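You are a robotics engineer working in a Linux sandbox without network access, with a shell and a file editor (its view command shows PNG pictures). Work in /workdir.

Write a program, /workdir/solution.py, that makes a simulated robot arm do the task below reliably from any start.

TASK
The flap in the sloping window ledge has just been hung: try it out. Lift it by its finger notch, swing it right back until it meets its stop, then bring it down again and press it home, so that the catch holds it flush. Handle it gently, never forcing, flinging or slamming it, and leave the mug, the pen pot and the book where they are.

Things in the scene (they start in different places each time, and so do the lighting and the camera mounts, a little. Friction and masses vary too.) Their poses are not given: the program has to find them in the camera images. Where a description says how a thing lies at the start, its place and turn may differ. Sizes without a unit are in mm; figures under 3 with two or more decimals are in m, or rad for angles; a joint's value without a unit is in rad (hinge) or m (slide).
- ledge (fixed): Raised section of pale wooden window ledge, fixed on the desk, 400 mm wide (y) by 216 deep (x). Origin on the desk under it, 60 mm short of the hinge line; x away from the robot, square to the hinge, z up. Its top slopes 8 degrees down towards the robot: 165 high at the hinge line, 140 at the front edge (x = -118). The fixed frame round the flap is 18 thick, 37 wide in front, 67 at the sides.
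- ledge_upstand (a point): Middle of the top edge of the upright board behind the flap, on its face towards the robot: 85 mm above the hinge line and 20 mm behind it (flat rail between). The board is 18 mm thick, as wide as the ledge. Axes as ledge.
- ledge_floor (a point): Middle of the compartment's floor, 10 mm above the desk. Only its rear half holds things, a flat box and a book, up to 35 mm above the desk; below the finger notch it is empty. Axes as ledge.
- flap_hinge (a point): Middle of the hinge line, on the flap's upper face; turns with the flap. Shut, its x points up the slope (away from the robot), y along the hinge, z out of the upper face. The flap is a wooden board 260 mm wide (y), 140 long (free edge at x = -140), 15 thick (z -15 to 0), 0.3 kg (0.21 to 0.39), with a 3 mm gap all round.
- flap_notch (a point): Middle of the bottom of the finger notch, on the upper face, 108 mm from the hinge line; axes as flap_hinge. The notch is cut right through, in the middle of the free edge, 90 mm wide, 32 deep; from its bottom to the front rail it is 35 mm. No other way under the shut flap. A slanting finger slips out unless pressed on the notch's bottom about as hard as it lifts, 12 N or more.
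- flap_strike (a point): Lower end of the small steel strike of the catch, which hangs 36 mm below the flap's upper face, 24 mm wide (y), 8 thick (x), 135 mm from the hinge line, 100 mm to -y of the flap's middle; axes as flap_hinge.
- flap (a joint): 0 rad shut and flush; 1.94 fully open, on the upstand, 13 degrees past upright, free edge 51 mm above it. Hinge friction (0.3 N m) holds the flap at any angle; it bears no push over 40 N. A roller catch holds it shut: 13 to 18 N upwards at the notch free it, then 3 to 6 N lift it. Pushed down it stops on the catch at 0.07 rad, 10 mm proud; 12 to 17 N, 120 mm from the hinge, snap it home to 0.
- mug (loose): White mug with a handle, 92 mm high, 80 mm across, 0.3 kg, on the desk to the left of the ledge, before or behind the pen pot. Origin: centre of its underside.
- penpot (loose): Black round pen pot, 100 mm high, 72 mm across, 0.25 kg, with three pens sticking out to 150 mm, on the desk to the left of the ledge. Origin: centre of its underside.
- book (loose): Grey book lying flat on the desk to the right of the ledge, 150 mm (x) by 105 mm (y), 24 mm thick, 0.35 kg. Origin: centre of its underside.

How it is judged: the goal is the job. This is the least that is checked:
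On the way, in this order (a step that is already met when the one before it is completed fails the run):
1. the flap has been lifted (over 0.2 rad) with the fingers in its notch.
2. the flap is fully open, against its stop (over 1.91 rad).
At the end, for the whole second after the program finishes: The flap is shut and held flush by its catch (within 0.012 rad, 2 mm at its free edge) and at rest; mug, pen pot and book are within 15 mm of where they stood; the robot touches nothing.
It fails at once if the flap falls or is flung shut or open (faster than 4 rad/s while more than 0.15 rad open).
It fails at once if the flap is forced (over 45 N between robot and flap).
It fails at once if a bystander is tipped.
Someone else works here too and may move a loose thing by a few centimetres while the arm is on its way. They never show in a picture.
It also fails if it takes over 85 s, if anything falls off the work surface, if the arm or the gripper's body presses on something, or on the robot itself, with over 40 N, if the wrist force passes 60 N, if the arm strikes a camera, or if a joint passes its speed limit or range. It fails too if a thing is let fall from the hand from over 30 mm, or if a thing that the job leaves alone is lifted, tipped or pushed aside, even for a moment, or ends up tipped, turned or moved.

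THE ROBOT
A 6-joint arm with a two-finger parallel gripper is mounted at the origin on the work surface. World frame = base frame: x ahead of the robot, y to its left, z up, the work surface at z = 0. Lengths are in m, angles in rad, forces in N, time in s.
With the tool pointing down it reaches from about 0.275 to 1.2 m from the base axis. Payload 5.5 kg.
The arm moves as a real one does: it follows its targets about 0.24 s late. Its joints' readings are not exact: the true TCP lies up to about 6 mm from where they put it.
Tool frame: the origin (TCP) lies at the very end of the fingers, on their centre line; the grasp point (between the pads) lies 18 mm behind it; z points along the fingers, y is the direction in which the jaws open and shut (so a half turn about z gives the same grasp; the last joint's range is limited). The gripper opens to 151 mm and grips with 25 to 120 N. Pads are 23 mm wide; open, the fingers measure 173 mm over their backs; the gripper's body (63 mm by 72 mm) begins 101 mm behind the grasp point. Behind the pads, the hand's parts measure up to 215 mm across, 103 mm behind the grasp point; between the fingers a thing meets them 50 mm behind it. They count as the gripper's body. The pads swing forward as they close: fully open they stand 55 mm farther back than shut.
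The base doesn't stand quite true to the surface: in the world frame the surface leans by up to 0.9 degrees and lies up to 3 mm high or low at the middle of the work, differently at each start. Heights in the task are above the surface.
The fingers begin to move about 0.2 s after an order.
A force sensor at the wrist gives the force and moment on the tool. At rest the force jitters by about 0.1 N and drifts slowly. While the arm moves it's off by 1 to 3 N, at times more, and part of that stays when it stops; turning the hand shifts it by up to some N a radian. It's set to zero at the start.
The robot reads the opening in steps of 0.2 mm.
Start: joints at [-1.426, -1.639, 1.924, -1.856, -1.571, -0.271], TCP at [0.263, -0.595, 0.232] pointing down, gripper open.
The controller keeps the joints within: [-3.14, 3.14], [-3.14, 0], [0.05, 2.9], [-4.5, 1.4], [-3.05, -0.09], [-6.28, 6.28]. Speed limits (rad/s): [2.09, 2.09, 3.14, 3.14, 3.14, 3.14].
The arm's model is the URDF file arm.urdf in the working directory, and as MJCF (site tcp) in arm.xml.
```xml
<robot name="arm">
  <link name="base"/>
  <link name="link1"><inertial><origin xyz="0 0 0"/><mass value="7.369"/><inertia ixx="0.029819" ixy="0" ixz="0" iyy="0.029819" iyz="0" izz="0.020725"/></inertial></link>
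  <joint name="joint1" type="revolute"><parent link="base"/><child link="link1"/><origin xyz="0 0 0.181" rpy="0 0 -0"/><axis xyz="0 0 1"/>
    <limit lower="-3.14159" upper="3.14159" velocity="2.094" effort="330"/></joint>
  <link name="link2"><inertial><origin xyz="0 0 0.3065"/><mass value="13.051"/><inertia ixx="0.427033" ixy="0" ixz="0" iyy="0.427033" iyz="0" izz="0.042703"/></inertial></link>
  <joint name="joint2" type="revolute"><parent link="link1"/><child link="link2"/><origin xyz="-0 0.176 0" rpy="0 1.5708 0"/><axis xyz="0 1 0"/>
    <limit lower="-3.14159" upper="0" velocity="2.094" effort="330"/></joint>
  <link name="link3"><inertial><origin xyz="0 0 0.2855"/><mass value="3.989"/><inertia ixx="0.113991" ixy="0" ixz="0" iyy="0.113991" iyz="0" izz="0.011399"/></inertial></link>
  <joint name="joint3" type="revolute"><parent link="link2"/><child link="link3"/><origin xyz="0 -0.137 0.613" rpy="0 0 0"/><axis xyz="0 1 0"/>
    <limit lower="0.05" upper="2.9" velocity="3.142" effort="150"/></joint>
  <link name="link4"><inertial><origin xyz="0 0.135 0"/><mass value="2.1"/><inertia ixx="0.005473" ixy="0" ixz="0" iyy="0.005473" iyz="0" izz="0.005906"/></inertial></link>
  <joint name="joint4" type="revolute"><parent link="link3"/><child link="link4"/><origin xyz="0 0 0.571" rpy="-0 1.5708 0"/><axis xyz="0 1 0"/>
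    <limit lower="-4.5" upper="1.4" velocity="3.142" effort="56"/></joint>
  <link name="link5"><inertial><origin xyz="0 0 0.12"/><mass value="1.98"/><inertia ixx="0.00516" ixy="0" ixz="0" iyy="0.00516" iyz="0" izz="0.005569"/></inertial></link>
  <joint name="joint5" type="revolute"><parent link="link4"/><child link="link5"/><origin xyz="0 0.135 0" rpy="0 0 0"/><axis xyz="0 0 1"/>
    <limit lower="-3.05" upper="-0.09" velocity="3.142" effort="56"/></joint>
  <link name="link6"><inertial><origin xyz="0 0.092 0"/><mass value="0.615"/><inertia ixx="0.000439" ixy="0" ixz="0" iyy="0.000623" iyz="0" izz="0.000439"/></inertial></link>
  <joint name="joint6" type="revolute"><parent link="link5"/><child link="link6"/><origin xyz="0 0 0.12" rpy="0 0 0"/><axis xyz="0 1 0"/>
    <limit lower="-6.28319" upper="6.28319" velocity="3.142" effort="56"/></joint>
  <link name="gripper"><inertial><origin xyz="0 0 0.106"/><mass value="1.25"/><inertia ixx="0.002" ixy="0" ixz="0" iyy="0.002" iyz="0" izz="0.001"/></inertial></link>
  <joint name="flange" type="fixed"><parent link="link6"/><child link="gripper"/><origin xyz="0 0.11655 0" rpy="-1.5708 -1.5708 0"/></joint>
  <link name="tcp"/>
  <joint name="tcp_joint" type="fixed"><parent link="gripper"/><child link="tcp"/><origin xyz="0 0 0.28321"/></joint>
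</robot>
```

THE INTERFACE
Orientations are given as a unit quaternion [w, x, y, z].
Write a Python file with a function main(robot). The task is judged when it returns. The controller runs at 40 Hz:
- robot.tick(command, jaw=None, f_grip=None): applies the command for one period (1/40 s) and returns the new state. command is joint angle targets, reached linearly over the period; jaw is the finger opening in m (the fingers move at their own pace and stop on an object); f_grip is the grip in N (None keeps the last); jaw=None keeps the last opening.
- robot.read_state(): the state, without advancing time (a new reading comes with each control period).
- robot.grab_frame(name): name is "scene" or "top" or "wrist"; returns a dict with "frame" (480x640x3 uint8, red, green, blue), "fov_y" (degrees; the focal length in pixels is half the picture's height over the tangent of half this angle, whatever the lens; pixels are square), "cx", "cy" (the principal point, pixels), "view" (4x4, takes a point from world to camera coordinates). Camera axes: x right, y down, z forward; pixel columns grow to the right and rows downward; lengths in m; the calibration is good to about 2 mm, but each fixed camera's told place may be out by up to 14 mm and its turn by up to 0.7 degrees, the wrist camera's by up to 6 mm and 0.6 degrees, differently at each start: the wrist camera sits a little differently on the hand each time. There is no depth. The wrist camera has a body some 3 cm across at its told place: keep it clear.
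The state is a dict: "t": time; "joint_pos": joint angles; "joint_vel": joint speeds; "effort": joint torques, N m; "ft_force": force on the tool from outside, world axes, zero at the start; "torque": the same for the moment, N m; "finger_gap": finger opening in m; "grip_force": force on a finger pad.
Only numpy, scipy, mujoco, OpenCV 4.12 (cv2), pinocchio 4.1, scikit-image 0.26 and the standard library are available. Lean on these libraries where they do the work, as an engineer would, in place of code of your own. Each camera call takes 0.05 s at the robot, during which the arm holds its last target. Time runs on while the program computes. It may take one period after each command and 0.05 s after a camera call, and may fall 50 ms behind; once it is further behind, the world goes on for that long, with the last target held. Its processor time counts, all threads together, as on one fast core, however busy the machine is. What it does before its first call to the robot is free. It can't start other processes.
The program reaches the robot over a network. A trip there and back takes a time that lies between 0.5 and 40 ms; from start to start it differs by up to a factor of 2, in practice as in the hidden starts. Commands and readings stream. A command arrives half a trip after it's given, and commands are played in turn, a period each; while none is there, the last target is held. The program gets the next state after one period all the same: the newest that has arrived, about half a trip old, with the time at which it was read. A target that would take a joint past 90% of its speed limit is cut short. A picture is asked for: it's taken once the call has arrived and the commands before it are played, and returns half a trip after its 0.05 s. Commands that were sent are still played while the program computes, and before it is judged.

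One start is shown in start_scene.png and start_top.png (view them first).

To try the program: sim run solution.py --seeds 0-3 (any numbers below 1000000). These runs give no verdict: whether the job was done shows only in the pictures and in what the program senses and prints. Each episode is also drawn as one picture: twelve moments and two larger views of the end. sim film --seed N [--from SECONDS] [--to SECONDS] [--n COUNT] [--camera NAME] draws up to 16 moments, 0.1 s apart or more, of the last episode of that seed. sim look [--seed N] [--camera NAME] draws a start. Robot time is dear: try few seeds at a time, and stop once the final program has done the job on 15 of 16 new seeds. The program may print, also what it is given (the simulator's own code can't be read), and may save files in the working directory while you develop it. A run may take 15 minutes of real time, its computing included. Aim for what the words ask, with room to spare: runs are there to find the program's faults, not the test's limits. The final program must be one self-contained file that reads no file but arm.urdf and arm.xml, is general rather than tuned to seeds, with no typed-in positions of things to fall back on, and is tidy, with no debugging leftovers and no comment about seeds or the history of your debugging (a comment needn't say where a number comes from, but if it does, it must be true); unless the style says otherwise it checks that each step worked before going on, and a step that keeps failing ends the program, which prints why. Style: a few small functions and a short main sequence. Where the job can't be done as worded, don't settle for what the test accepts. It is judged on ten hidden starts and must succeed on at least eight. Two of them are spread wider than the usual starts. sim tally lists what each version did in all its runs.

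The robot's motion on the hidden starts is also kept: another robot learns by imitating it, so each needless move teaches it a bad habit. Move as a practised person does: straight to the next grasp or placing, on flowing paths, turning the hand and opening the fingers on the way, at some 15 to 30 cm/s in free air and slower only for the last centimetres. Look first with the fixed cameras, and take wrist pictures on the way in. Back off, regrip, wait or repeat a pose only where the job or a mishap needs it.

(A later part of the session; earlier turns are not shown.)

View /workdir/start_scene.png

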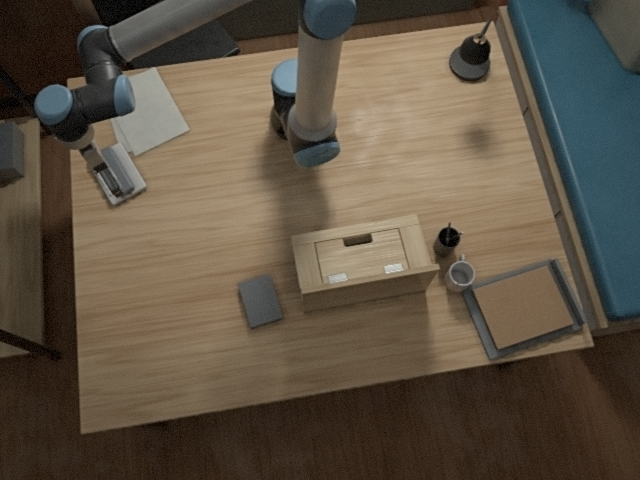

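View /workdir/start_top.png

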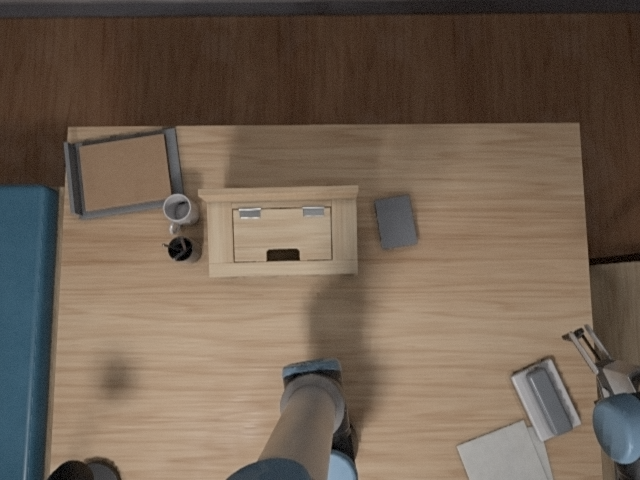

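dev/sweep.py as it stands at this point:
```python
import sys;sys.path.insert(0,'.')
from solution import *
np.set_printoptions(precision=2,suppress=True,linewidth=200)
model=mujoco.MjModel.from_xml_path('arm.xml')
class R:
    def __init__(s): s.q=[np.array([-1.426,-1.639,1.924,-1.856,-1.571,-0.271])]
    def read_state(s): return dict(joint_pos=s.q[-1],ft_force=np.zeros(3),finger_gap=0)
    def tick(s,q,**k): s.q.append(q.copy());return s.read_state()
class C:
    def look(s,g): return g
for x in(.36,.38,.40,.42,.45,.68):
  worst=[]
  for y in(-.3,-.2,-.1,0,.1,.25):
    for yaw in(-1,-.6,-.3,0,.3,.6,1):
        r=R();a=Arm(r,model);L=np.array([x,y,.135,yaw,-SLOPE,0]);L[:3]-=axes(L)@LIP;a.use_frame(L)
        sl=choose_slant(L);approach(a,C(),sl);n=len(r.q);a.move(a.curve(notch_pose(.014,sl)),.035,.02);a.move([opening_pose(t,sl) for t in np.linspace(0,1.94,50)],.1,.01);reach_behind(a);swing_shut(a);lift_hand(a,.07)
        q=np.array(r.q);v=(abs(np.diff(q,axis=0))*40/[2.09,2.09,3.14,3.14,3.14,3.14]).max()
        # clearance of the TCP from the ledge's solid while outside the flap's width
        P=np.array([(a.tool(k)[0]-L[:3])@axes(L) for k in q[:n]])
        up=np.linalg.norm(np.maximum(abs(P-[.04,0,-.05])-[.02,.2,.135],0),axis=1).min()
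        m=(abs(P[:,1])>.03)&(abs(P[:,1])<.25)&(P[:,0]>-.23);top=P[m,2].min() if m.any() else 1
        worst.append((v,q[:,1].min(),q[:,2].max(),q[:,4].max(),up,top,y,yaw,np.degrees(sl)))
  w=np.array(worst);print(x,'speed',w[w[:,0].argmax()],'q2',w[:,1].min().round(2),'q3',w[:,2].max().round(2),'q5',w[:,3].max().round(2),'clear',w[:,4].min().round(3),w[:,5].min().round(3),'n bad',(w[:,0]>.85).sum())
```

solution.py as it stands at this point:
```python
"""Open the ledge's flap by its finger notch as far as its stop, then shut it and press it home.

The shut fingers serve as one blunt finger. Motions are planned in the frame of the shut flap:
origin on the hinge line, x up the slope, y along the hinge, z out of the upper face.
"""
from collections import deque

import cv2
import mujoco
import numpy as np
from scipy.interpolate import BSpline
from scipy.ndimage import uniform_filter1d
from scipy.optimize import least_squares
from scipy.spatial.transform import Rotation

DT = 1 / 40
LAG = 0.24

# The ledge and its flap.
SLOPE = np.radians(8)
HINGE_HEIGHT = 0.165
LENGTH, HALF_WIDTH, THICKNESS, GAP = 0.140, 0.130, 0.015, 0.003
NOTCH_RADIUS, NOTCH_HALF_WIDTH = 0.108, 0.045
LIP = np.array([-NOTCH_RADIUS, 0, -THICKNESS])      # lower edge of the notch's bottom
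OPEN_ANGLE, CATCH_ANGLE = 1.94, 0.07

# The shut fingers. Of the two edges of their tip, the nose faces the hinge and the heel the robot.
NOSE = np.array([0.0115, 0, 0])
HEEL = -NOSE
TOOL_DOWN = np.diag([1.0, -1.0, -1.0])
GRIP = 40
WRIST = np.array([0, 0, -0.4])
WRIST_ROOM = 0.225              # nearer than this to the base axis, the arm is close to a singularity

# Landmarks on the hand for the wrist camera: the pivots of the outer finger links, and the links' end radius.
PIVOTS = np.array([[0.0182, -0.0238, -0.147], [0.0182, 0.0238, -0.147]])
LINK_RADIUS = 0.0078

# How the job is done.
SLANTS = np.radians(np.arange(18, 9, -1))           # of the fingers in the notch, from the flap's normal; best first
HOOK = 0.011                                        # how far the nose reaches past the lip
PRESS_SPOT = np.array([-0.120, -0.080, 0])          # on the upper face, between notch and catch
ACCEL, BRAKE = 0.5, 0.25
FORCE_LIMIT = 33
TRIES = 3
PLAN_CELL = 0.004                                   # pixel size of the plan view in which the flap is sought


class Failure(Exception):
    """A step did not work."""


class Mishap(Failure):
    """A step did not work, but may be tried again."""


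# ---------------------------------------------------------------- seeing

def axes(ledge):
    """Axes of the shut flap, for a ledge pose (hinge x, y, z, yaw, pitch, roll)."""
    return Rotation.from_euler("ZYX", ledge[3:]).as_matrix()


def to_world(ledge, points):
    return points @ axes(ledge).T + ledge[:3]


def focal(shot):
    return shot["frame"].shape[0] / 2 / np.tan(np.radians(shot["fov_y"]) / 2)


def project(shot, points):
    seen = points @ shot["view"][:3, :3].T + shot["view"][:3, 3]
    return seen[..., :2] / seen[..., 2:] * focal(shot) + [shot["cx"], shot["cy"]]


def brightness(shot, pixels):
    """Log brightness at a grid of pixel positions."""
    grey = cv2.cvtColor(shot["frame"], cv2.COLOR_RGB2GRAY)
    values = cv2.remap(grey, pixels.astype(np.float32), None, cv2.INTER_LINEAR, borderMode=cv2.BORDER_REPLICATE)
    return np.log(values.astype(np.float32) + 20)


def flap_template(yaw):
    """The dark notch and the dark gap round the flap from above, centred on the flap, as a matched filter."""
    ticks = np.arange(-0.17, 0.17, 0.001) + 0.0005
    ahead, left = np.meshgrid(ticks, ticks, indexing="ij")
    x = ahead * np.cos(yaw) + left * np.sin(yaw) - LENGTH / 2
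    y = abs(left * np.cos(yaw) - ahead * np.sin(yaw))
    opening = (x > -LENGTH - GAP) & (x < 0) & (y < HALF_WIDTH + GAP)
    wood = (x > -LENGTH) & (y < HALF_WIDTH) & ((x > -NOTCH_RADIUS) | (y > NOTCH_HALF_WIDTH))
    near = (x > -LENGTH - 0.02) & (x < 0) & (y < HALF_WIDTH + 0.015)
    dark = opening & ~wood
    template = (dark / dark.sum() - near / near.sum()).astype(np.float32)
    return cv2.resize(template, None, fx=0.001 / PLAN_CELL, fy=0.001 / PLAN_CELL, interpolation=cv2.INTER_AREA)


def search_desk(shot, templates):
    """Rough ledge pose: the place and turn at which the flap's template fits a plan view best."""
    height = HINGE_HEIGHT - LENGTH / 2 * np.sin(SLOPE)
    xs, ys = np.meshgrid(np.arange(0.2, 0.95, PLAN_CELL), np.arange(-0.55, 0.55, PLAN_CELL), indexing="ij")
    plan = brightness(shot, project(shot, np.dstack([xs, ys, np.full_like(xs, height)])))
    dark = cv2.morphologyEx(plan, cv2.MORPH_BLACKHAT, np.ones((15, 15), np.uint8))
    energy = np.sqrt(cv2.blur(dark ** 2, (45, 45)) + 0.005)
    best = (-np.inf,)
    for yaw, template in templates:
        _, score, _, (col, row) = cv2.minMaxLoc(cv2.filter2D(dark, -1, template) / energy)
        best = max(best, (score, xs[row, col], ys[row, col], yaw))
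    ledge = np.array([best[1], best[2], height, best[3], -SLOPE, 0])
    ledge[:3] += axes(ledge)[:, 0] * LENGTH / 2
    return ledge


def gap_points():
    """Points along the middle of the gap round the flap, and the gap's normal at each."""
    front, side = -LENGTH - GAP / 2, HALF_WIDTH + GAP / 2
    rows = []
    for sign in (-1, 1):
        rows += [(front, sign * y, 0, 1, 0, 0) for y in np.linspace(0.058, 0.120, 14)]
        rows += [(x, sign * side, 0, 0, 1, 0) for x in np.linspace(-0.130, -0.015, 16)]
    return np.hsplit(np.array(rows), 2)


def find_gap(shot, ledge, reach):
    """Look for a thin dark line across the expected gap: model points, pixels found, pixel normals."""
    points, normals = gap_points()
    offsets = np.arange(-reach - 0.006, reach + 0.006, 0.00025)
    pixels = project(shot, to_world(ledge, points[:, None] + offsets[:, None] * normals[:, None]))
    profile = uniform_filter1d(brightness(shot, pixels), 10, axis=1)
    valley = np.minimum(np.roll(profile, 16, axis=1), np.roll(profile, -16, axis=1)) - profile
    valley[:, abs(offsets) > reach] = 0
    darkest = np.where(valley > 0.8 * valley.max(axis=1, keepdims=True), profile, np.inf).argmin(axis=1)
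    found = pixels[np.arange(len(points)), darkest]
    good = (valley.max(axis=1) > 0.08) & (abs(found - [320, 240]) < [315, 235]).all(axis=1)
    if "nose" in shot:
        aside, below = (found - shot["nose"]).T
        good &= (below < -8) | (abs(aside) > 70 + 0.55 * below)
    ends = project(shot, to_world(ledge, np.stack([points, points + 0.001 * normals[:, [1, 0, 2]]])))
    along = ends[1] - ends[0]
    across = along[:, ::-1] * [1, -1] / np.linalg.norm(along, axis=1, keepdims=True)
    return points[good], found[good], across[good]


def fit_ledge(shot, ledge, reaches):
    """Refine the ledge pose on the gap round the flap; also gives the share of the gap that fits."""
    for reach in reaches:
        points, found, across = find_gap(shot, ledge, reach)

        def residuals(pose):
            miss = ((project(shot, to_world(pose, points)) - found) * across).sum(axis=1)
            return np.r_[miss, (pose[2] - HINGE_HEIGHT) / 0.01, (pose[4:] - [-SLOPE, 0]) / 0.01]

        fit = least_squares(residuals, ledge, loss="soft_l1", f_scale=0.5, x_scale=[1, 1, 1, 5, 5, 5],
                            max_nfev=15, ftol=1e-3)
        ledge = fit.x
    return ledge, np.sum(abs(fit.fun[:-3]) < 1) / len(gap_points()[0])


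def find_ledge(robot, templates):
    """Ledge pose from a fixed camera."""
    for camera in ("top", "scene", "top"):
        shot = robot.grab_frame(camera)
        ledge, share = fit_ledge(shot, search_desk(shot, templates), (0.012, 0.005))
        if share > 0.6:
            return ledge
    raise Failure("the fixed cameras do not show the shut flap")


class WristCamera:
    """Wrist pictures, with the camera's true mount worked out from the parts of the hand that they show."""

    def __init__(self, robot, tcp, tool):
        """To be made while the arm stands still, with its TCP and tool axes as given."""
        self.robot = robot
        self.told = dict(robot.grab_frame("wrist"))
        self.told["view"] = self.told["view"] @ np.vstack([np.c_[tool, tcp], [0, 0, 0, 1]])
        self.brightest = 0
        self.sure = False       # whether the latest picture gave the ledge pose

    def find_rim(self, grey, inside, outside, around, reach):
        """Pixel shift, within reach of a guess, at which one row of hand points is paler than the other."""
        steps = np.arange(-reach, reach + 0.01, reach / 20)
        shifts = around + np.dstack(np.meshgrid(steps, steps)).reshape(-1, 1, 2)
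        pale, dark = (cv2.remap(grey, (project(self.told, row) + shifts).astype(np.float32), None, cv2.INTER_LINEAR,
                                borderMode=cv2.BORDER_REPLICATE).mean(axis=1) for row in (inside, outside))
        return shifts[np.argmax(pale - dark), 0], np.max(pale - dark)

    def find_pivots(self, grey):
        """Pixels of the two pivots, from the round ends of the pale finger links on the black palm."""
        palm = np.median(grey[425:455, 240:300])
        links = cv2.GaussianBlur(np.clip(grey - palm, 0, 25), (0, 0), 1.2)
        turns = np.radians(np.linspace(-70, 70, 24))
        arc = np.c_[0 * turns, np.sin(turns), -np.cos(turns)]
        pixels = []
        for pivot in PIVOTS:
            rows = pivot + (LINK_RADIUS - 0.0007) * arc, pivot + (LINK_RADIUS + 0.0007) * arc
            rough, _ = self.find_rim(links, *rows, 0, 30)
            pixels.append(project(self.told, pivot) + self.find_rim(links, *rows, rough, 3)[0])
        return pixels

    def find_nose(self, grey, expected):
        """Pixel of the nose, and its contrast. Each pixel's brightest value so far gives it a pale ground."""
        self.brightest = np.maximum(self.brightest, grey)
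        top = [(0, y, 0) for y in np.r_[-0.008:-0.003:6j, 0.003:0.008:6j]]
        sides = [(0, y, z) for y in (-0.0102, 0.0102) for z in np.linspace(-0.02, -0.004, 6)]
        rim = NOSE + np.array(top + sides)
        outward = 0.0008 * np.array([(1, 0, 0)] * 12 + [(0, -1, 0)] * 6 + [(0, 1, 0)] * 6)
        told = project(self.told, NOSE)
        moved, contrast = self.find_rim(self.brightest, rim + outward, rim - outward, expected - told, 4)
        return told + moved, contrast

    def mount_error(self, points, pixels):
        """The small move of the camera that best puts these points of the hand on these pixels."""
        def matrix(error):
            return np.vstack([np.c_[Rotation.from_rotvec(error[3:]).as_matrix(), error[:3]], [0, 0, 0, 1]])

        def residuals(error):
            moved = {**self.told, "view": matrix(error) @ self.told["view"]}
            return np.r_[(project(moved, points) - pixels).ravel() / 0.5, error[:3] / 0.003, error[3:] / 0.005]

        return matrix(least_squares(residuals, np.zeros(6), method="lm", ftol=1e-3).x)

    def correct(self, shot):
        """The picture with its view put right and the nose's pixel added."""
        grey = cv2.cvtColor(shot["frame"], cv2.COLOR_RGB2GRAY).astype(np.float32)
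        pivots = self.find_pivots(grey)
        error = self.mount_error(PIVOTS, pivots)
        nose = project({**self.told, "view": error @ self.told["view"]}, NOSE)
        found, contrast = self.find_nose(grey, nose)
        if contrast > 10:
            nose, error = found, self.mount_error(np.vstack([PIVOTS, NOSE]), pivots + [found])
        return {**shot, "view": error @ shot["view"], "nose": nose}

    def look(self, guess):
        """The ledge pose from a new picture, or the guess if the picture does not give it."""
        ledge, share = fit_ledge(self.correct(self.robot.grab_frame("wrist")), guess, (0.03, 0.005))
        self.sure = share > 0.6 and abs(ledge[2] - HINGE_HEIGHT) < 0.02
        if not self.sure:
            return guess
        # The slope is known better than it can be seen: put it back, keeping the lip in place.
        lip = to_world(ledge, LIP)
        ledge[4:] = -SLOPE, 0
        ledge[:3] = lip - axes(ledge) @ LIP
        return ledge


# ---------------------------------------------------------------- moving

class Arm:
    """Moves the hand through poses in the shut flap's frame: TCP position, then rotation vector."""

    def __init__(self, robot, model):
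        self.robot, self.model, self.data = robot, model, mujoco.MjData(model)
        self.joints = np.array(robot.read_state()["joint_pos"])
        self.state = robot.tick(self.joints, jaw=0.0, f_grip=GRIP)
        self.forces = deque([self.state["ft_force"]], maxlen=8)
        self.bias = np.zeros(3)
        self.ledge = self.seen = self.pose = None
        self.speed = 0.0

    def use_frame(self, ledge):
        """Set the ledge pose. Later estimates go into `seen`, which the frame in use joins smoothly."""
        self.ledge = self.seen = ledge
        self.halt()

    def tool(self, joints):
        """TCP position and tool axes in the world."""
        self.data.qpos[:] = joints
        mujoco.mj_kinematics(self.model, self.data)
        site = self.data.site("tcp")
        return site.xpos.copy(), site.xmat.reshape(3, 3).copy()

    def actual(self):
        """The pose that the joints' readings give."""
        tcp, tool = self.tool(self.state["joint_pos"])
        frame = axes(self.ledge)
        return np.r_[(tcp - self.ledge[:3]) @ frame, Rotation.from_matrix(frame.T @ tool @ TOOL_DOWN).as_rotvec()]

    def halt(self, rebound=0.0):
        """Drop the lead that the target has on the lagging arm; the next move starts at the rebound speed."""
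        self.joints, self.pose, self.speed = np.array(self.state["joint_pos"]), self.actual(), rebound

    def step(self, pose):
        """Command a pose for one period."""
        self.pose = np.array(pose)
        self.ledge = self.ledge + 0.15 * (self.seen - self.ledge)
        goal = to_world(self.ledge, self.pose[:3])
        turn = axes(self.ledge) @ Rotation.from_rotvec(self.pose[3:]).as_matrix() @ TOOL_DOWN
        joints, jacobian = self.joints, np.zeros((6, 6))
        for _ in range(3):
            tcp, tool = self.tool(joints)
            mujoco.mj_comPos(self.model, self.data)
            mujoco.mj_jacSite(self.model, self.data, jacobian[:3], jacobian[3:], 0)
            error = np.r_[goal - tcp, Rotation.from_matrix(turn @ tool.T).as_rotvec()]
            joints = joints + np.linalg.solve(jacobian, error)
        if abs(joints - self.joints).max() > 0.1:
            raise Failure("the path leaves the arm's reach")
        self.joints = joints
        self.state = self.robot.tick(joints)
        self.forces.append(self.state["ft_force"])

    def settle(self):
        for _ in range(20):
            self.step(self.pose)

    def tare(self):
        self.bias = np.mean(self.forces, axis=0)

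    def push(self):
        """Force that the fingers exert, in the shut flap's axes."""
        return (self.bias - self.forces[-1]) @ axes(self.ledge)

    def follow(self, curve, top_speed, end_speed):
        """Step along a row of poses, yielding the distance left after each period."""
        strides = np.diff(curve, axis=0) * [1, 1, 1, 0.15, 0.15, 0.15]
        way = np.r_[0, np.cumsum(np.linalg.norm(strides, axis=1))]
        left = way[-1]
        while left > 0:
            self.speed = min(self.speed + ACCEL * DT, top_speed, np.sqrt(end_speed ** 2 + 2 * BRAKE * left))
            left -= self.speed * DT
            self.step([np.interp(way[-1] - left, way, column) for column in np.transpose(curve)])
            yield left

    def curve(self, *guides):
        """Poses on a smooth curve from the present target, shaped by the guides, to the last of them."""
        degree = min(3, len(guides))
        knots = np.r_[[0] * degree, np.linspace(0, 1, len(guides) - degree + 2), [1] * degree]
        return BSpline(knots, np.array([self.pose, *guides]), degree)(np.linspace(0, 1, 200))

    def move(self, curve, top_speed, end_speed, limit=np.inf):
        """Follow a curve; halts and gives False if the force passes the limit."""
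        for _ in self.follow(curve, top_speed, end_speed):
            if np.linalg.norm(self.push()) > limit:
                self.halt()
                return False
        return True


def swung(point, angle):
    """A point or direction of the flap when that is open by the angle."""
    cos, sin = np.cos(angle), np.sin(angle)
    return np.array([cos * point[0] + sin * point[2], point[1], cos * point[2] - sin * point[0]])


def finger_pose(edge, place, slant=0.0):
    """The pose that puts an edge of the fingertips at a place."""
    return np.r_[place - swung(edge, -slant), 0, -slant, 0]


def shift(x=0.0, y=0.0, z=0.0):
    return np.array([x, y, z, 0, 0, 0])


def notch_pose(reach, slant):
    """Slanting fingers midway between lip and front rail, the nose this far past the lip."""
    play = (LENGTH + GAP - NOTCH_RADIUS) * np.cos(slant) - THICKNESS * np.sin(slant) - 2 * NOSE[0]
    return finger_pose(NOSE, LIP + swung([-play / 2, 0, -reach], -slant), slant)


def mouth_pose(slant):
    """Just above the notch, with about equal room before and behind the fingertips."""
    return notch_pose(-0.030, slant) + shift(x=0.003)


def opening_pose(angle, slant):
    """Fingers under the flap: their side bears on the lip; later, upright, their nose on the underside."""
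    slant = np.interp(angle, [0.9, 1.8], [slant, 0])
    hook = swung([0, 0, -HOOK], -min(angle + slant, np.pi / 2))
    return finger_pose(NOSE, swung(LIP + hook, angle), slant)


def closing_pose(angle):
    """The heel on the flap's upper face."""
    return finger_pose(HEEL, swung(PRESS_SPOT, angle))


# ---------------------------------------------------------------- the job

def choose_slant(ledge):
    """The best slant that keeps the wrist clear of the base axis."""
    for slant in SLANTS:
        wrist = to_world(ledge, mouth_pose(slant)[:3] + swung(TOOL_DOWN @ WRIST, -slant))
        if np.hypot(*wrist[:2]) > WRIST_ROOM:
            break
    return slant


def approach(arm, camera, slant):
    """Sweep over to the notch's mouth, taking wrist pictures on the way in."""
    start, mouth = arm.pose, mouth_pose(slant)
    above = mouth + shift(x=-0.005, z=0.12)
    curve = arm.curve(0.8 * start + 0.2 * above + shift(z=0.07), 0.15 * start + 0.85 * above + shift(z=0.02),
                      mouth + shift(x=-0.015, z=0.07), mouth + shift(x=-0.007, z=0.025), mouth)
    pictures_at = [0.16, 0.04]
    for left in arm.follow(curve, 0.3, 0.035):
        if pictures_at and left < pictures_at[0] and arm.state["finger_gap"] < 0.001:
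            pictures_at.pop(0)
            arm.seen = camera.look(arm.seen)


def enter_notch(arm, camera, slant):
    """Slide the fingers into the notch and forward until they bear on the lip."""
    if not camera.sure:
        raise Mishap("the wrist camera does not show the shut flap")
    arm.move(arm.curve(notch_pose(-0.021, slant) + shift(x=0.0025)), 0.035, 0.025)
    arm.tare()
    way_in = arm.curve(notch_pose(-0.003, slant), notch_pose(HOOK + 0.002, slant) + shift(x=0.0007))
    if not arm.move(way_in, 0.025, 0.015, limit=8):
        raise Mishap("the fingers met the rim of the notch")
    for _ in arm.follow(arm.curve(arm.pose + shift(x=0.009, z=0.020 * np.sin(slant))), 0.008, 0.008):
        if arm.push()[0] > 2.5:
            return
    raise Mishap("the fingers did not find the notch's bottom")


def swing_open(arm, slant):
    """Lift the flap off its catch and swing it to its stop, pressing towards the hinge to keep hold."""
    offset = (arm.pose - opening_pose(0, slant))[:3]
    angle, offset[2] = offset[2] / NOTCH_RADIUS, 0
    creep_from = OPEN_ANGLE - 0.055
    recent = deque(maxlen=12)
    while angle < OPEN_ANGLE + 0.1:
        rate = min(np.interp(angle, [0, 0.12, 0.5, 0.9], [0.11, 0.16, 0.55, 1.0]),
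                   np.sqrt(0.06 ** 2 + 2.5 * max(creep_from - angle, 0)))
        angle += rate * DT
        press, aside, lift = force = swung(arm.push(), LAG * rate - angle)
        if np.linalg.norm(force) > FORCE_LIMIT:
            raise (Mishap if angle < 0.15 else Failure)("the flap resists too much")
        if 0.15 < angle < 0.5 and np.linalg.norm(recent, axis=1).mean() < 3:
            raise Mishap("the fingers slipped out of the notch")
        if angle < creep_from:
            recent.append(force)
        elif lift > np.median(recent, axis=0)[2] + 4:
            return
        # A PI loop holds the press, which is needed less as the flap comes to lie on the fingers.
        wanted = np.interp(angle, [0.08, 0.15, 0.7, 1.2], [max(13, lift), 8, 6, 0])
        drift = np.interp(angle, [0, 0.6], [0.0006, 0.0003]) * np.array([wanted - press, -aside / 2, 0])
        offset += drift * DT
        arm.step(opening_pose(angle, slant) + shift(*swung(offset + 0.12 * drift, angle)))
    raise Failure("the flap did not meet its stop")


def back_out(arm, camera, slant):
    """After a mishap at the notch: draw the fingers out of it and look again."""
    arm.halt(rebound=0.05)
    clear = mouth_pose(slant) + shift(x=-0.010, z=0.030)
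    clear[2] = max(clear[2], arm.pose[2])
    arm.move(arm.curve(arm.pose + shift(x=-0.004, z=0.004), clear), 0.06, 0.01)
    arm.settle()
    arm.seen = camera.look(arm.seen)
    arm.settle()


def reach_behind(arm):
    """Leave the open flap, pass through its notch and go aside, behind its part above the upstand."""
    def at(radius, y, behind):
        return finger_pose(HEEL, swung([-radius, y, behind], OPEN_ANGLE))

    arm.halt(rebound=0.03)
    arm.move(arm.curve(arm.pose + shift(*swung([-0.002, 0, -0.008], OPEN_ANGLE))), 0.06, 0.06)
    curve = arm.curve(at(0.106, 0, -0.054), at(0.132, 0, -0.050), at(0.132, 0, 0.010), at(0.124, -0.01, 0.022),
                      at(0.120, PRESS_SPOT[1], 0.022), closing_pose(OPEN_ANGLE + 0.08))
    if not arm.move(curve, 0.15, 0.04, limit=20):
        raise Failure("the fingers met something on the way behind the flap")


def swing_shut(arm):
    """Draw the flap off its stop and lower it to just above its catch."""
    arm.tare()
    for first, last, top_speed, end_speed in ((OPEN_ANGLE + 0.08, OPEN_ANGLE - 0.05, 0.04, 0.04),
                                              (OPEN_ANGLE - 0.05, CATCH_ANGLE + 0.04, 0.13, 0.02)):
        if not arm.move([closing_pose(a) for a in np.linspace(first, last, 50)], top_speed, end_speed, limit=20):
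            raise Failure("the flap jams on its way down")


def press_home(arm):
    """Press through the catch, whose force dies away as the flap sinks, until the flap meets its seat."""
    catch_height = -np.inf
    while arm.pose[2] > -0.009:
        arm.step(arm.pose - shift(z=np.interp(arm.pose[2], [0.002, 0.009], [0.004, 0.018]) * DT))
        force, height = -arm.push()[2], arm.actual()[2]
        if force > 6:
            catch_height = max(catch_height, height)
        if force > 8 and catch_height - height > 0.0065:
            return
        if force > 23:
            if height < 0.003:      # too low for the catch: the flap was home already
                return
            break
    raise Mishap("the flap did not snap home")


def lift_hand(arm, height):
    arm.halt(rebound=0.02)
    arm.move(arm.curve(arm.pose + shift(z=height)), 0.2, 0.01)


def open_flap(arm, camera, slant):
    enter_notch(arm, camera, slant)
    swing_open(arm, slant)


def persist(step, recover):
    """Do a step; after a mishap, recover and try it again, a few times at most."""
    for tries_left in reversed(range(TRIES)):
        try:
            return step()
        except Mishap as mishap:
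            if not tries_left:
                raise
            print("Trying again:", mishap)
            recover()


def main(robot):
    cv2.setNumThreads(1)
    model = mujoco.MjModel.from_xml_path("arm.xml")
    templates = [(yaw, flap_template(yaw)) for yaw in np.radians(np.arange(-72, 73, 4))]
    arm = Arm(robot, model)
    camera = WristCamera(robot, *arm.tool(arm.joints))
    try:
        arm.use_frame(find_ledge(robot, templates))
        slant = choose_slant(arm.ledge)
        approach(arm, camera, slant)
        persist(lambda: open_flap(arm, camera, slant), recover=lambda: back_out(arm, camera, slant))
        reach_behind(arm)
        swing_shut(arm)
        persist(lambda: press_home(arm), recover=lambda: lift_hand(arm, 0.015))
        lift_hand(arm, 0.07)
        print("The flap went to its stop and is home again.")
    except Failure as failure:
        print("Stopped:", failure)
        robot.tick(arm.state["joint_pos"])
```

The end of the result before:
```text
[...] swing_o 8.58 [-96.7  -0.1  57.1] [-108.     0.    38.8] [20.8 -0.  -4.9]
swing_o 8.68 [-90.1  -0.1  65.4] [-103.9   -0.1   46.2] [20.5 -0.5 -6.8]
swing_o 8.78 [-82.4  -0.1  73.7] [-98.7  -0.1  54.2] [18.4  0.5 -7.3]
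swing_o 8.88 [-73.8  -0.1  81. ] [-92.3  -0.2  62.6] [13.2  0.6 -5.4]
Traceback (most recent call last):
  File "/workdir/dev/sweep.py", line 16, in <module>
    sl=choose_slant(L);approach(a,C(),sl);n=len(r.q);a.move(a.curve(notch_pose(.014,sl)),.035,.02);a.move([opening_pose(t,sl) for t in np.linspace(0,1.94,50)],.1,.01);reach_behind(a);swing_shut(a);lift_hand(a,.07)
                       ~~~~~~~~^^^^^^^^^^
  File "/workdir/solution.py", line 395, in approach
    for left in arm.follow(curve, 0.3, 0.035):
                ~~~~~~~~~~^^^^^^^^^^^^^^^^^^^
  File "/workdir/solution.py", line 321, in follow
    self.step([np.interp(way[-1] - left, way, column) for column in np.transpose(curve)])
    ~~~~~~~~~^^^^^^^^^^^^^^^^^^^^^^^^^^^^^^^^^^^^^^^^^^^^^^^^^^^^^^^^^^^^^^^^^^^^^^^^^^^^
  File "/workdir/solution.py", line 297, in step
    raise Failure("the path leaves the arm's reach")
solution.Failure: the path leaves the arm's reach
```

```bash
cd /workdir; python - <<'E'
s=open('dev/sweep.py').read()
s=s.replace("        sl=choose_slant(L);approach","        try:sl=choose_slant(L);approach").replace("lift_hand(a,.07)\n","lift_hand(a,.07)\n        except Failure: print('fail',x,y,yaw);continue\n")
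open('dev/sweep.py','w').write(s)
E
python dev/sweep.py
```

```text
fail 0.36 0.1 -0.3
fail 0.36 0.25 0
fail 0.36 0.25 0.3
0.36 speed [ 1.1  -2.75  2.59 -1.38  0.11  0.09  0.25 -0.3  18.  ] q2 -2.83 q3 2.73 q5 -1.12 clear 0.015 0.054 n bad 5
0.38 speed [ 1.03 -2.77  2.65 -1.31  0.15  0.09  0.25  0.   18.  ] q2 -2.81 q3 2.71 q5 -1.12 clear 0.024 0.068 n bad 5
0.4 speed [ 0.86 -2.7   2.64 -1.34  0.15  0.09  0.25  0.   18.  ] q2 -2.8 q3 2.72 q5 -1.12 clear 0.026 0.086 n bad 1
0.42 speed [ 0.76 -2.59  2.55 -1.43  0.13  0.09  0.25 -0.3  18.  ] q2 -2.72 q3 2.71 q5 -1.12 clear 0.026 0.087 n bad 0
0.45 speed [ 0.67 -2.53  2.52 -1.44  0.14  0.09  0.25 -0.3  18.  ] q2 -2.62 q3 2.69 q5 -1.12 clear 0.027 0.086 n bad 0
0.68 speed [ 0.4  -2.1   2.19 -1.56  0.04  0.09  0.25 -1.   18.  ] q2 -2.18 q3 2.4 q5 -1.12 clear 0.038 0.086 n bad 0
```

```bash
cd /workdir; python - <<'E'
s=open('dev/rest.py').read()
s=s.replace('''    above = mouth + shift(x=-0.005, z=0.12)
    curve = arm.curve(0.8 * start + 0.2 * above + shift(z=0.07), 0.15 * start + 0.85 * above + shift(z=0.02),
''','''    above = mouth_pose(0.0) + shift(x=-0.012, z=0.12)
    curve = arm.curve(0.85 * start + 0.15 * above + shift(z=0.09), 0.15 * start + 0.85 * above + shift(z=0.02),
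''')
open('dev/rest.py','w').write(s)
E
cat dev/head.py dev/see.py dev/rest.py > solution.py; python dev/sweep.py; cat solution.py; awk 'length>120' solution.py
```

```text
0.36 speed [ 0.76 -2.54  2.67 -1.53  0.06  0.09  0.1  -0.6  18.  ] q2 -2.75 q3 2.73 q5 -1.12 clear 0.026 0.054 n bad 0
0.38 speed [ 0.7  -2.49  2.65 -1.53  0.07  0.09  0.1  -0.6  18.  ] q2 -2.7 q3 2.71 q5 -1.12 clear 0.03 0.077 n bad 0
0.4 speed [ 0.65 -2.44  2.64 -1.53  0.07  0.09  0.1  -0.6  18.  ] q2 -2.7 q3 2.72 q5 -1.12 clear 0.031 0.087 n bad 0
0.42 speed [ 0.61 -2.4   2.62 -1.54  0.08  0.09  0.1  -0.6  18.  ] q2 -2.69 q3 2.71 q5 -1.12 clear 0.031 0.088 n bad 0
0.45 speed [ 0.55 -2.27  2.47 -1.56  0.04  0.1   0.1  -1.   18.  ] q2 -2.58 q3 2.69 q5 -1.12 clear 0.032 0.088 n bad 0
0.68 speed [ 0.35 -2.04  2.1  -1.57  0.04  0.09  0.25 -1.   18.  ] q2 -2.07 q3 2.4 q5 -1.12 clear 0.044 0.087 n bad 0
"""Open the ledge's flap by its finger notch as far as its stop, then shut it and press it home.

The shut fingers serve as one blunt finger. Motions are planned in the frame of the shut flap:
origin on the hinge line, x up the slope, y along the hinge, z out of the upper face.
"""
from collections import deque

import cv2
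import mujoco
import numpy as np
from scipy.interpolate import BSpline
from scipy.ndimage import uniform_filter1d
from scipy.optimize import least_squares
from scipy.spatial.transform import Rotation

DT = 1 / 40
LAG = 0.24

# The ledge and its flap.
SLOPE = np.radians(8)
HINGE_HEIGHT = 0.165
LENGTH, HALF_WIDTH, THICKNESS, GAP = 0.140, 0.130, 0.015, 0.003
NOTCH_RADIUS, NOTCH_HALF_WIDTH = 0.108, 0.045
LIP = np.array([-NOTCH_RADIUS, 0, -THICKNESS])      # lower edge of the notch's bottom
OPEN_ANGLE, CATCH_ANGLE = 1.94, 0.07

# The shut fingers. Of the two edges of their tip, the nose faces the hinge and the heel the robot.
NOSE = np.array([0.0115, 0, 0])
HEEL = -NOSE
TOOL_DOWN = np.diag([1.0, -1.0, -1.0])
GRIP = 40
WRIST = np.array([0, 0, -0.4])
WRIST_ROOM = 0.225              # nearer than this to the base axis, the arm is close to a singularity

# Landmarks on the hand for the wrist camera: the pivots of the outer finger links, and the links' end radius.
PIVOTS = np.array([[0.0182, -0.0238, -0.147], [0.0182, 0.0238, -0.147]])
LINK_RADIUS = 0.0078

# How the job is done.
SLANTS = np.radians(np.arange(18, 9, -1))           # of the fingers in the notch, from the flap's normal; best first
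HOOK = 0.011                                        # how far the nose reaches past the lip
PRESS_SPOT = np.array([-0.120, -0.080, 0])          # on the upper face, between notch and catch
ACCEL, BRAKE = 0.5, 0.25
FORCE_LIMIT = 33
TRIES = 3
PLAN_CELL = 0.004                                   # pixel size of the plan view in which the flap is sought


class Failure(Exception):
    """A step did not work."""


class Mishap(Failure):
    """A step did not work, but may be tried again."""


# ---------------------------------------------------------------- seeing

def axes(ledge):
    """Axes of the shut flap, for a ledge pose (hinge x, y, z, yaw, pitch, roll)."""
    return Rotation.from_euler("ZYX", ledge[3:]).as_matrix()


def to_world(ledge, points):
    return points @ axes(ledge).T + ledge[:3]


def focal(shot):
    return shot["frame"].shape[0] / 2 / np.tan(np.radians(shot["fov_y"]) / 2)


def project(shot, points):
    seen = points @ shot["view"][:3, :3].T + shot["view"][:3, 3]
    return seen[..., :2] / seen[..., 2:] * focal(shot) + [shot["cx"], shot["cy"]]


def brightness(shot, pixels):
    """Log brightness at a grid of pixel positions."""
    grey = cv2.cvtColor(shot["frame"], cv2.COLOR_RGB2GRAY)
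    values = cv2.remap(grey, pixels.astype(np.float32), None, cv2.INTER_LINEAR, borderMode=cv2.BORDER_REPLICATE)
    return np.log(values.astype(np.float32) + 20)


def flap_template(yaw):
    """The dark notch and the dark gap round the flap from above, centred on the flap, as a matched filter."""
    ticks = np.arange(-0.17, 0.17, 0.001) + 0.0005
    ahead, left = np.meshgrid(ticks, ticks, indexing="ij")
    x = ahead * np.cos(yaw) + left * np.sin(yaw) - LENGTH / 2
    y = abs(left * np.cos(yaw) - ahead * np.sin(yaw))
    opening = (x > -LENGTH - GAP) & (x < 0) & (y < HALF_WIDTH + GAP)
    wood = (x > -LENGTH) & (y < HALF_WIDTH) & ((x > -NOTCH_RADIUS) | (y > NOTCH_HALF_WIDTH))
    near = (x > -LENGTH - 0.02) & (x < 0) & (y < HALF_WIDTH + 0.015)
    dark = opening & ~wood
    template = (dark / dark.sum() - near / near.sum()).astype(np.float32)
    return cv2.resize(template, None, fx=0.001 / PLAN_CELL, fy=0.001 / PLAN_CELL, interpolation=cv2.INTER_AREA)


def search_desk(shot, templates):
    """Rough ledge pose: the place and turn at which the flap's template fits a plan view best."""
    height = HINGE_HEIGHT - LENGTH / 2 * np.sin(SLOPE)
    xs, ys = np.meshgrid(np.arange(0.2, 0.95, PLAN_CELL), np.arange(-0.55, 0.55, PLAN_CELL), indexing="ij")
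    plan = brightness(shot, project(shot, np.dstack([xs, ys, np.full_like(xs, height)])))
    dark = cv2.morphologyEx(plan, cv2.MORPH_BLACKHAT, np.ones((15, 15), np.uint8))
    energy = np.sqrt(cv2.blur(dark ** 2, (45, 45)) + 0.005)
    best = (-np.inf,)
    for yaw, template in templates:
        _, score, _, (col, row) = cv2.minMaxLoc(cv2.filter2D(dark, -1, template) / energy)
        best = max(best, (score, xs[row, col], ys[row, col], yaw))
    ledge = np.array([best[1], best[2], height, best[3], -SLOPE, 0])
    ledge[:3] += axes(ledge)[:, 0] * LENGTH / 2
    return ledge


def gap_points():
    """Points along the middle of the gap round the flap, and the gap's normal at each."""
    front, side = -LENGTH - GAP / 2, HALF_WIDTH + GAP / 2
    rows = []
    for sign in (-1, 1):
        rows += [(front, sign * y, 0, 1, 0, 0) for y in np.linspace(0.058, 0.120, 14)]
        rows += [(x, sign * side, 0, 0, 1, 0) for x in np.linspace(-0.130, -0.015, 16)]
    return np.hsplit(np.array(rows), 2)


def find_gap(shot, ledge, reach):
    """Look for a thin dark line across the expected gap: model points, pixels found, pixel normals."""
    points, normals = gap_points()
    offsets = np.arange(-reach - 0.006, reach + 0.006, 0.00025)
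    pixels = project(shot, to_world(ledge, points[:, None] + offsets[:, None] * normals[:, None]))
    profile = uniform_filter1d(brightness(shot, pixels), 10, axis=1)
    valley = np.minimum(np.roll(profile, 16, axis=1), np.roll(profile, -16, axis=1)) - profile
    valley[:, abs(offsets) > reach] = 0
    darkest = np.where(valley > 0.8 * valley.max(axis=1, keepdims=True), profile, np.inf).argmin(axis=1)
    found = pixels[np.arange(len(points)), darkest]
    good = (valley.max(axis=1) > 0.08) & (abs(found - [320, 240]) < [315, 235]).all(axis=1)
    if "nose" in shot:
        aside, below = (found - shot["nose"]).T
        good &= (below < -8) | (abs(aside) > 70 + 0.55 * below)
    ends = project(shot, to_world(ledge, np.stack([points, points + 0.001 * normals[:, [1, 0, 2]]])))
    along = ends[1] - ends[0]
    across = along[:, ::-1] * [1, -1] / np.linalg.norm(along, axis=1, keepdims=True)
    return points[good], found[good], across[good]


def fit_ledge(shot, ledge, reaches):
    """Refine the ledge pose on the gap round the flap; also gives the share of the gap that fits."""
    for reach in reaches:
        points, found, across = find_gap(shot, ledge, reach)

        def residuals(pose):
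            miss = ((project(shot, to_world(pose, points)) - found) * across).sum(axis=1)
            return np.r_[miss, (pose[2] - HINGE_HEIGHT) / 0.01, (pose[4:] - [-SLOPE, 0]) / 0.01]

        fit = least_squares(residuals, ledge, loss="soft_l1", f_scale=0.5, x_scale=[1, 1, 1, 5, 5, 5],
                            max_nfev=15, ftol=1e-3)
        ledge = fit.x
    return ledge, np.sum(abs(fit.fun[:-3]) < 1) / len(gap_points()[0])


def find_ledge(robot, templates):
    """Ledge pose from a fixed camera."""
    for camera in ("top", "scene", "top"):
        shot = robot.grab_frame(camera)
        ledge, share = fit_ledge(shot, search_desk(shot, templates), (0.012, 0.005))
        if share > 0.6:
            return ledge
    raise Failure("the fixed cameras do not show the shut flap")


class WristCamera:
    """Wrist pictures, with the camera's true mount worked out from the parts of the hand that they show."""

    def __init__(self, robot, tcp, tool):
        """To be made while the arm stands still, with its TCP and tool axes as given."""
        self.robot = robot
        self.told = dict(robot.grab_frame("wrist"))
        self.told["view"] = self.told["view"] @ np.vstack([np.c_[tool, tcp], [0, 0, 0, 1]])
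        self.brightest = 0
        self.sure = False       # whether the latest picture gave the ledge pose

    def find_rim(self, grey, inside, outside, around, reach):
        """Pixel shift, within reach of a guess, at which one row of hand points is paler than the other."""
        steps = np.arange(-reach, reach + 0.01, reach / 20)
        shifts = around + np.dstack(np.meshgrid(steps, steps)).reshape(-1, 1, 2)
        pale, dark = (cv2.remap(grey, (project(self.told, row) + shifts).astype(np.float32), None, cv2.INTER_LINEAR,
                                borderMode=cv2.BORDER_REPLICATE).mean(axis=1) for row in (inside, outside))
        return shifts[np.argmax(pale - dark), 0], np.max(pale - dark)

    def find_pivots(self, grey):
        """Pixels of the two pivots, from the round ends of the pale finger links on the black palm."""
        palm = np.median(grey[425:455, 240:300])
        links = cv2.GaussianBlur(np.clip(grey - palm, 0, 25), (0, 0), 1.2)
        turns = np.radians(np.linspace(-70, 70, 24))
        arc = np.c_[0 * turns, np.sin(turns), -np.cos(turns)]
        pixels = []
        for pivot in PIVOTS:
            rows = pivot + (LINK_RADIUS - 0.0007) * arc, pivot + (LINK_RADIUS + 0.0007) * arc
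            rough, _ = self.find_rim(links, *rows, 0, 30)
            pixels.append(project(self.told, pivot) + self.find_rim(links, *rows, rough, 3)[0])
        return pixels

    def find_nose(self, grey, expected):
        """Pixel of the nose, and its contrast. Each pixel's brightest value so far gives it a pale ground."""
        self.brightest = np.maximum(self.brightest, grey)
        top = [(0, y, 0) for y in np.r_[-0.008:-0.003:6j, 0.003:0.008:6j]]
        sides = [(0, y, z) for y in (-0.0102, 0.0102) for z in np.linspace(-0.02, -0.004, 6)]
        rim = NOSE + np.array(top + sides)
        outward = 0.0008 * np.array([(1, 0, 0)] * 12 + [(0, -1, 0)] * 6 + [(0, 1, 0)] * 6)
        told = project(self.told, NOSE)
        moved, contrast = self.find_rim(self.brightest, rim + outward, rim - outward, expected - told, 4)
        return told + moved, contrast

    def mount_error(self, points, pixels):
        """The small move of the camera that best puts these points of the hand on these pixels."""
        def matrix(error):
            return np.vstack([np.c_[Rotation.from_rotvec(error[3:]).as_matrix(), error[:3]], [0, 0, 0, 1]])

        def residuals(error):
            moved = {**self.told, "view": matrix(error) @ self.told["view"]}
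            return np.r_[(project(moved, points) - pixels).ravel() / 0.5, error[:3] / 0.003, error[3:] / 0.005]

        return matrix(least_squares(residuals, np.zeros(6), method="lm", ftol=1e-3).x)

    def correct(self, shot):
        """The picture with its view put right and the nose's pixel added."""
        grey = cv2.cvtColor(shot["frame"], cv2.COLOR_RGB2GRAY).astype(np.float32)
        pivots = self.find_pivots(grey)
        error = self.mount_error(PIVOTS, pivots)
        nose = project({**self.told, "view": error @ self.told["view"]}, NOSE)
        found, contrast = self.find_nose(grey, nose)
        if contrast > 10:
            nose, error = found, self.mount_error(np.vstack([PIVOTS, NOSE]), pivots + [found])
        return {**shot, "view": error @ shot["view"], "nose": nose}

    def look(self, guess):
        """The ledge pose from a new picture, or the guess if the picture does not give it."""
        ledge, share = fit_ledge(self.correct(self.robot.grab_frame("wrist")), guess, (0.03, 0.005))
        self.sure = share > 0.6 and abs(ledge[2] - HINGE_HEIGHT) < 0.02
        if not self.sure:
            return guess
        # The slope is known better than it can be seen: put it back, keeping the lip in place.
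        lip = to_world(ledge, LIP)
        ledge[4:] = -SLOPE, 0
        ledge[:3] = lip - axes(ledge) @ LIP
        return ledge


# ---------------------------------------------------------------- moving

class Arm:
    """Moves the hand through poses in the shut flap's frame: TCP position, then rotation vector."""

    def __init__(self, robot, model):
        self.robot, self.model, self.data = robot, model, mujoco.MjData(model)
        self.joints = np.array(robot.read_state()["joint_pos"])
        self.state = robot.tick(self.joints, jaw=0.0, f_grip=GRIP)
        self.forces = deque([self.state["ft_force"]], maxlen=8)
        self.bias = np.zeros(3)
        self.ledge = self.seen = self.pose = None
        self.speed = 0.0

    def use_frame(self, ledge):
        """Set the ledge pose. Later estimates go into `seen`, which the frame in use joins smoothly."""
        self.ledge = self.seen = ledge
        self.halt()

    def tool(self, joints):
        """TCP position and tool axes in the world."""
        self.data.qpos[:] = joints
        mujoco.mj_kinematics(self.model, self.data)
        site = self.data.site("tcp")
        return site.xpos.copy(), site.xmat.reshape(3, 3).copy()

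    def actual(self):
        """The pose that the joints' readings give."""
        tcp, tool = self.tool(self.state["joint_pos"])
        frame = axes(self.ledge)
        return np.r_[(tcp - self.ledge[:3]) @ frame, Rotation.from_matrix(frame.T @ tool @ TOOL_DOWN).as_rotvec()]

    def halt(self, rebound=0.0):
        """Drop the lead that the target has on the lagging arm; the next move starts at the rebound speed."""
        self.joints, self.pose, self.speed = np.array(self.state["joint_pos"]), self.actual(), rebound

    def step(self, pose):
        """Command a pose for one period."""
        self.pose = np.array(pose)
        self.ledge = self.ledge + 0.15 * (self.seen - self.ledge)
        goal = to_world(self.ledge, self.pose[:3])
        turn = axes(self.ledge) @ Rotation.from_rotvec(self.pose[3:]).as_matrix() @ TOOL_DOWN
        joints, jacobian = self.joints, np.zeros((6, 6))
        for _ in range(3):
            tcp, tool = self.tool(joints)
            mujoco.mj_comPos(self.model, self.data)
            mujoco.mj_jacSite(self.model, self.data, jacobian[:3], jacobian[3:], 0)
            error = np.r_[goal - tcp, Rotation.from_matrix(turn @ tool.T).as_rotvec()]
            joints = joints + np.linalg.solve(jacobian, error)
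        if abs(joints - self.joints).max() > 0.1:
            raise Failure("the path leaves the arm's reach")
        self.joints = joints
        self.state = self.robot.tick(joints)
        self.forces.append(self.state["ft_force"])

    def settle(self):
        for _ in range(20):
            self.step(self.pose)

    def tare(self):
        self.bias = np.mean(self.forces, axis=0)

    def push(self):
        """Force that the fingers exert, in the shut flap's axes."""
        return (self.bias - self.forces[-1]) @ axes(self.ledge)

    def follow(self, curve, top_speed, end_speed):
        """Step along a row of poses, yielding the distance left after each period."""
        strides = np.diff(curve, axis=0) * [1, 1, 1, 0.15, 0.15, 0.15]
        way = np.r_[0, np.cumsum(np.linalg.norm(strides, axis=1))]
        left = way[-1]
        while left > 0:
            self.speed = min(self.speed + ACCEL * DT, top_speed, np.sqrt(end_speed ** 2 + 2 * BRAKE * left))
            left -= self.speed * DT
            self.step([np.interp(way[-1] - left, way, column) for column in np.transpose(curve)])
            yield left

    def curve(self, *guides):
        """Poses on a smooth curve from the present target, shaped by the guides, to the last of them."""
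        degree = min(3, len(guides))
        knots = np.r_[[0] * degree, np.linspace(0, 1, len(guides) - degree + 2), [1] * degree]
        return BSpline(knots, np.array([self.pose, *guides]), degree)(np.linspace(0, 1, 200))

    def move(self, curve, top_speed, end_speed, limit=np.inf):
        """Follow a curve; halts and gives False if the force passes the limit."""
        for _ in self.follow(curve, top_speed, end_speed):
            if np.linalg.norm(self.push()) > limit:
                self.halt()
                return False
        return True


def swung(point, angle):
    """A point or direction of the flap when that is open by the angle."""
    cos, sin = np.cos(angle), np.sin(angle)
    return np.array([cos * point[0] + sin * point[2], point[1], cos * point[2] - sin * point[0]])


def finger_pose(edge, place, slant=0.0):
    """The pose that puts an edge of the fingertips at a place."""
    return np.r_[place - swung(edge, -slant), 0, -slant, 0]


def shift(x=0.0, y=0.0, z=0.0):
    return np.array([x, y, z, 0, 0, 0])


def notch_pose(reach, slant):
    """Slanting fingers midway between lip and front rail, the nose this far past the lip."""
    play = (LENGTH + GAP - NOTCH_RADIUS) * np.cos(slant) - THICKNESS * np.sin(slant) - 2 * NOSE[0]
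    return finger_pose(NOSE, LIP + swung([-play / 2, 0, -reach], -slant), slant)


def mouth_pose(slant):
    """Just above the notch, with about equal room before and behind the fingertips."""
    return notch_pose(-0.030, slant) + shift(x=0.003)


def opening_pose(angle, slant):
    """Fingers under the flap: their side bears on the lip; later, upright, their nose on the underside."""
    slant = np.interp(angle, [0.9, 1.8], [slant, 0])
    hook = swung([0, 0, -HOOK], -min(angle + slant, np.pi / 2))
    return finger_pose(NOSE, swung(LIP + hook, angle), slant)


def closing_pose(angle):
    """The heel on the flap's upper face."""
    return finger_pose(HEEL, swung(PRESS_SPOT, angle))


# ---------------------------------------------------------------- the job

def choose_slant(ledge):
    """The best slant that keeps the wrist clear of the base axis."""
    for slant in SLANTS:
        wrist = to_world(ledge, mouth_pose(slant)[:3] + swung(TOOL_DOWN @ WRIST, -slant))
        if np.hypot(*wrist[:2]) > WRIST_ROOM:
            break
    return slant


def approach(arm, camera, slant):
    """Sweep over to the notch's mouth, taking wrist pictures on the way in."""
    start, mouth = arm.pose, mouth_pose(slant)
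    above = mouth_pose(0.0) + shift(x=-0.012, z=0.12)
    curve = arm.curve(0.85 * start + 0.15 * above + shift(z=0.09), 0.15 * start + 0.85 * above + shift(z=0.02),
                      mouth + shift(x=-0.015, z=0.07), mouth + shift(x=-0.007, z=0.025), mouth)
    pictures_at = [0.16, 0.04]
    for left in arm.follow(curve, 0.3, 0.035):
        if pictures_at and left < pictures_at[0] and arm.state["finger_gap"] < 0.001:
            pictures_at.pop(0)
            arm.seen = camera.look(arm.seen)


def enter_notch(arm, camera, slant):
    """Slide the fingers into the notch and forward until they bear on the lip."""
    if not camera.sure:
        raise Mishap("the wrist camera does not show the shut flap")
    arm.move(arm.curve(notch_pose(-0.021, slant) + shift(x=0.0025)), 0.035, 0.025)
    arm.tare()
    way_in = arm.curve(notch_pose(-0.003, slant), notch_pose(HOOK + 0.002, slant) + shift(x=0.0007))
    if not arm.move(way_in, 0.025, 0.015, limit=8):
        raise Mishap("the fingers met the rim of the notch")
    for _ in arm.follow(arm.curve(arm.pose + shift(x=0.009, z=0.020 * np.sin(slant))), 0.008, 0.008):
        if arm.push()[0] > 2.5:
            return
    raise Mishap("the fingers did not find the notch's bottom")


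def swing_open(arm, slant):
    """Lift the flap off its catch and swing it to its stop, pressing towards the hinge to keep hold."""
    offset = (arm.pose - opening_pose(0, slant))[:3]
    angle, offset[2] = offset[2] / NOTCH_RADIUS, 0
    creep_from = OPEN_ANGLE - 0.055
    recent = deque(maxlen=12)
    while angle < OPEN_ANGLE + 0.1:
        rate = min(np.interp(angle, [0, 0.12, 0.5, 0.9], [0.11, 0.16, 0.55, 1.0]),
                   np.sqrt(0.06 ** 2 + 2.5 * max(creep_from - angle, 0)))
        angle += rate * DT
        press, aside, lift = force = swung(arm.push(), LAG * rate - angle)
        if np.linalg.norm(force) > FORCE_LIMIT:
            raise (Mishap if angle < 0.15 else Failure)("the flap resists too much")
        if 0.15 < angle < 0.5 and np.linalg.norm(recent, axis=1).mean() < 3:
            raise Mishap("the fingers slipped out of the notch")
        if angle < creep_from:
            recent.append(force)
        elif lift > np.median(recent, axis=0)[2] + 4:
            return
        # A PI loop holds the press, which is needed less as the flap comes to lie on the fingers.
        wanted = np.interp(angle, [0.08, 0.15, 0.7, 1.2], [max(13, lift), 8, 6, 0])
        drift = np.interp(angle, [0, 0.6], [0.0006, 0.0003]) * np.array([wanted - press, -aside / 2, 0])
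        offset += drift * DT
        arm.step(opening_pose(angle, slant) + shift(*swung(offset + 0.12 * drift, angle)))
    raise Failure("the flap did not meet its stop")


def back_out(arm, camera, slant):
    """After a mishap at the notch: draw the fingers out of it and look again."""
    arm.halt(rebound=0.05)
    clear = mouth_pose(slant) + shift(x=-0.010, z=0.030)
    clear[2] = max(clear[2], arm.pose[2])
    arm.move(arm.curve(arm.pose + shift(x=-0.004, z=0.004), clear), 0.06, 0.01)
    arm.settle()
    arm.seen = camera.look(arm.seen)
    arm.settle()


def reach_behind(arm):
    """Leave the open flap, pass through its notch and go aside, behind its part above the upstand."""
    def at(radius, y, behind):
        return finger_pose(HEEL, swung([-radius, y, behind], OPEN_ANGLE))

    arm.halt(rebound=0.03)
    arm.move(arm.curve(arm.pose + shift(*swung([-0.002, 0, -0.008], OPEN_ANGLE))), 0.06, 0.06)
    curve = arm.curve(at(0.106, 0, -0.054), at(0.132, 0, -0.050), at(0.132, 0, 0.010), at(0.124, -0.01, 0.022),
                      at(0.120, PRESS_SPOT[1], 0.022), closing_pose(OPEN_ANGLE + 0.08))
    if not arm.move(curve, 0.15, 0.04, limit=20):
        raise Failure("the fingers met something on the way behind the flap")


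def swing_shut(arm):
    """Draw the flap off its stop and lower it to just above its catch."""
    arm.tare()
    for first, last, top_speed, end_speed in ((OPEN_ANGLE + 0.08, OPEN_ANGLE - 0.05, 0.04, 0.04),
                                              (OPEN_ANGLE - 0.05, CATCH_ANGLE + 0.04, 0.13, 0.02)):
        if not arm.move([closing_pose(a) for a in np.linspace(first, last, 50)], top_speed, end_speed, limit=20):
            raise Failure("the flap jams on its way down")


def press_home(arm):
    """Press through the catch, whose force dies away as the flap sinks, until the flap meets its seat."""
    catch_height = -np.inf
    while arm.pose[2] > -0.009:
        arm.step(arm.pose - shift(z=np.interp(arm.pose[2], [0.002, 0.009], [0.004, 0.018]) * DT))
        force, height = -arm.push()[2], arm.actual()[2]
        if force > 6:
            catch_height = max(catch_height, height)
        if force > 8 and catch_height - height > 0.0065:
            return
        if force > 23:
            if height < 0.003:      # too low for the catch: the flap was home already
                return
            break
    raise Mishap("the flap did not snap home")


def lift_hand(arm, height):
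    arm.halt(rebound=0.02)
    arm.move(arm.curve(arm.pose + shift(z=height)), 0.2, 0.01)


def open_flap(arm, camera, slant):
    enter_notch(arm, camera, slant)
    swing_open(arm, slant)


def persist(step, recover):
    """Do a step; after a mishap, recover and try it again, a few times at most."""
    for tries_left in reversed(range(TRIES)):
        try:
            return step()
        except Mishap as mishap:
            if not tries_left:
                raise
            print("Trying again:", mishap)
            recover()


def main(robot):
    cv2.setNumThreads(1)
    model = mujoco.MjModel.from_xml_path("arm.xml")
    templates = [(yaw, flap_template(yaw)) for yaw in np.radians(np.arange(-72, 73, 4))]
    arm = Arm(robot, model)
    camera = WristCamera(robot, *arm.tool(arm.joints))
    try:
        arm.use_frame(find_ledge(robot, templates))
        slant = choose_slant(arm.ledge)
        approach(arm, camera, slant)
        persist(lambda: open_flap(arm, camera, slant), recover=lambda: back_out(arm, camera, slant))
        reach_behind(arm)
        swing_shut(arm)
        persist(lambda: press_home(arm), recover=lambda: lift_hand(arm, 0.015))
        lift_hand(arm, 0.07)
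        print("The flap went to its stop and is home again.")
    except Failure as failure:
        print("Stopped:", failure)
        robot.tick(arm.state["joint_pos"])
```

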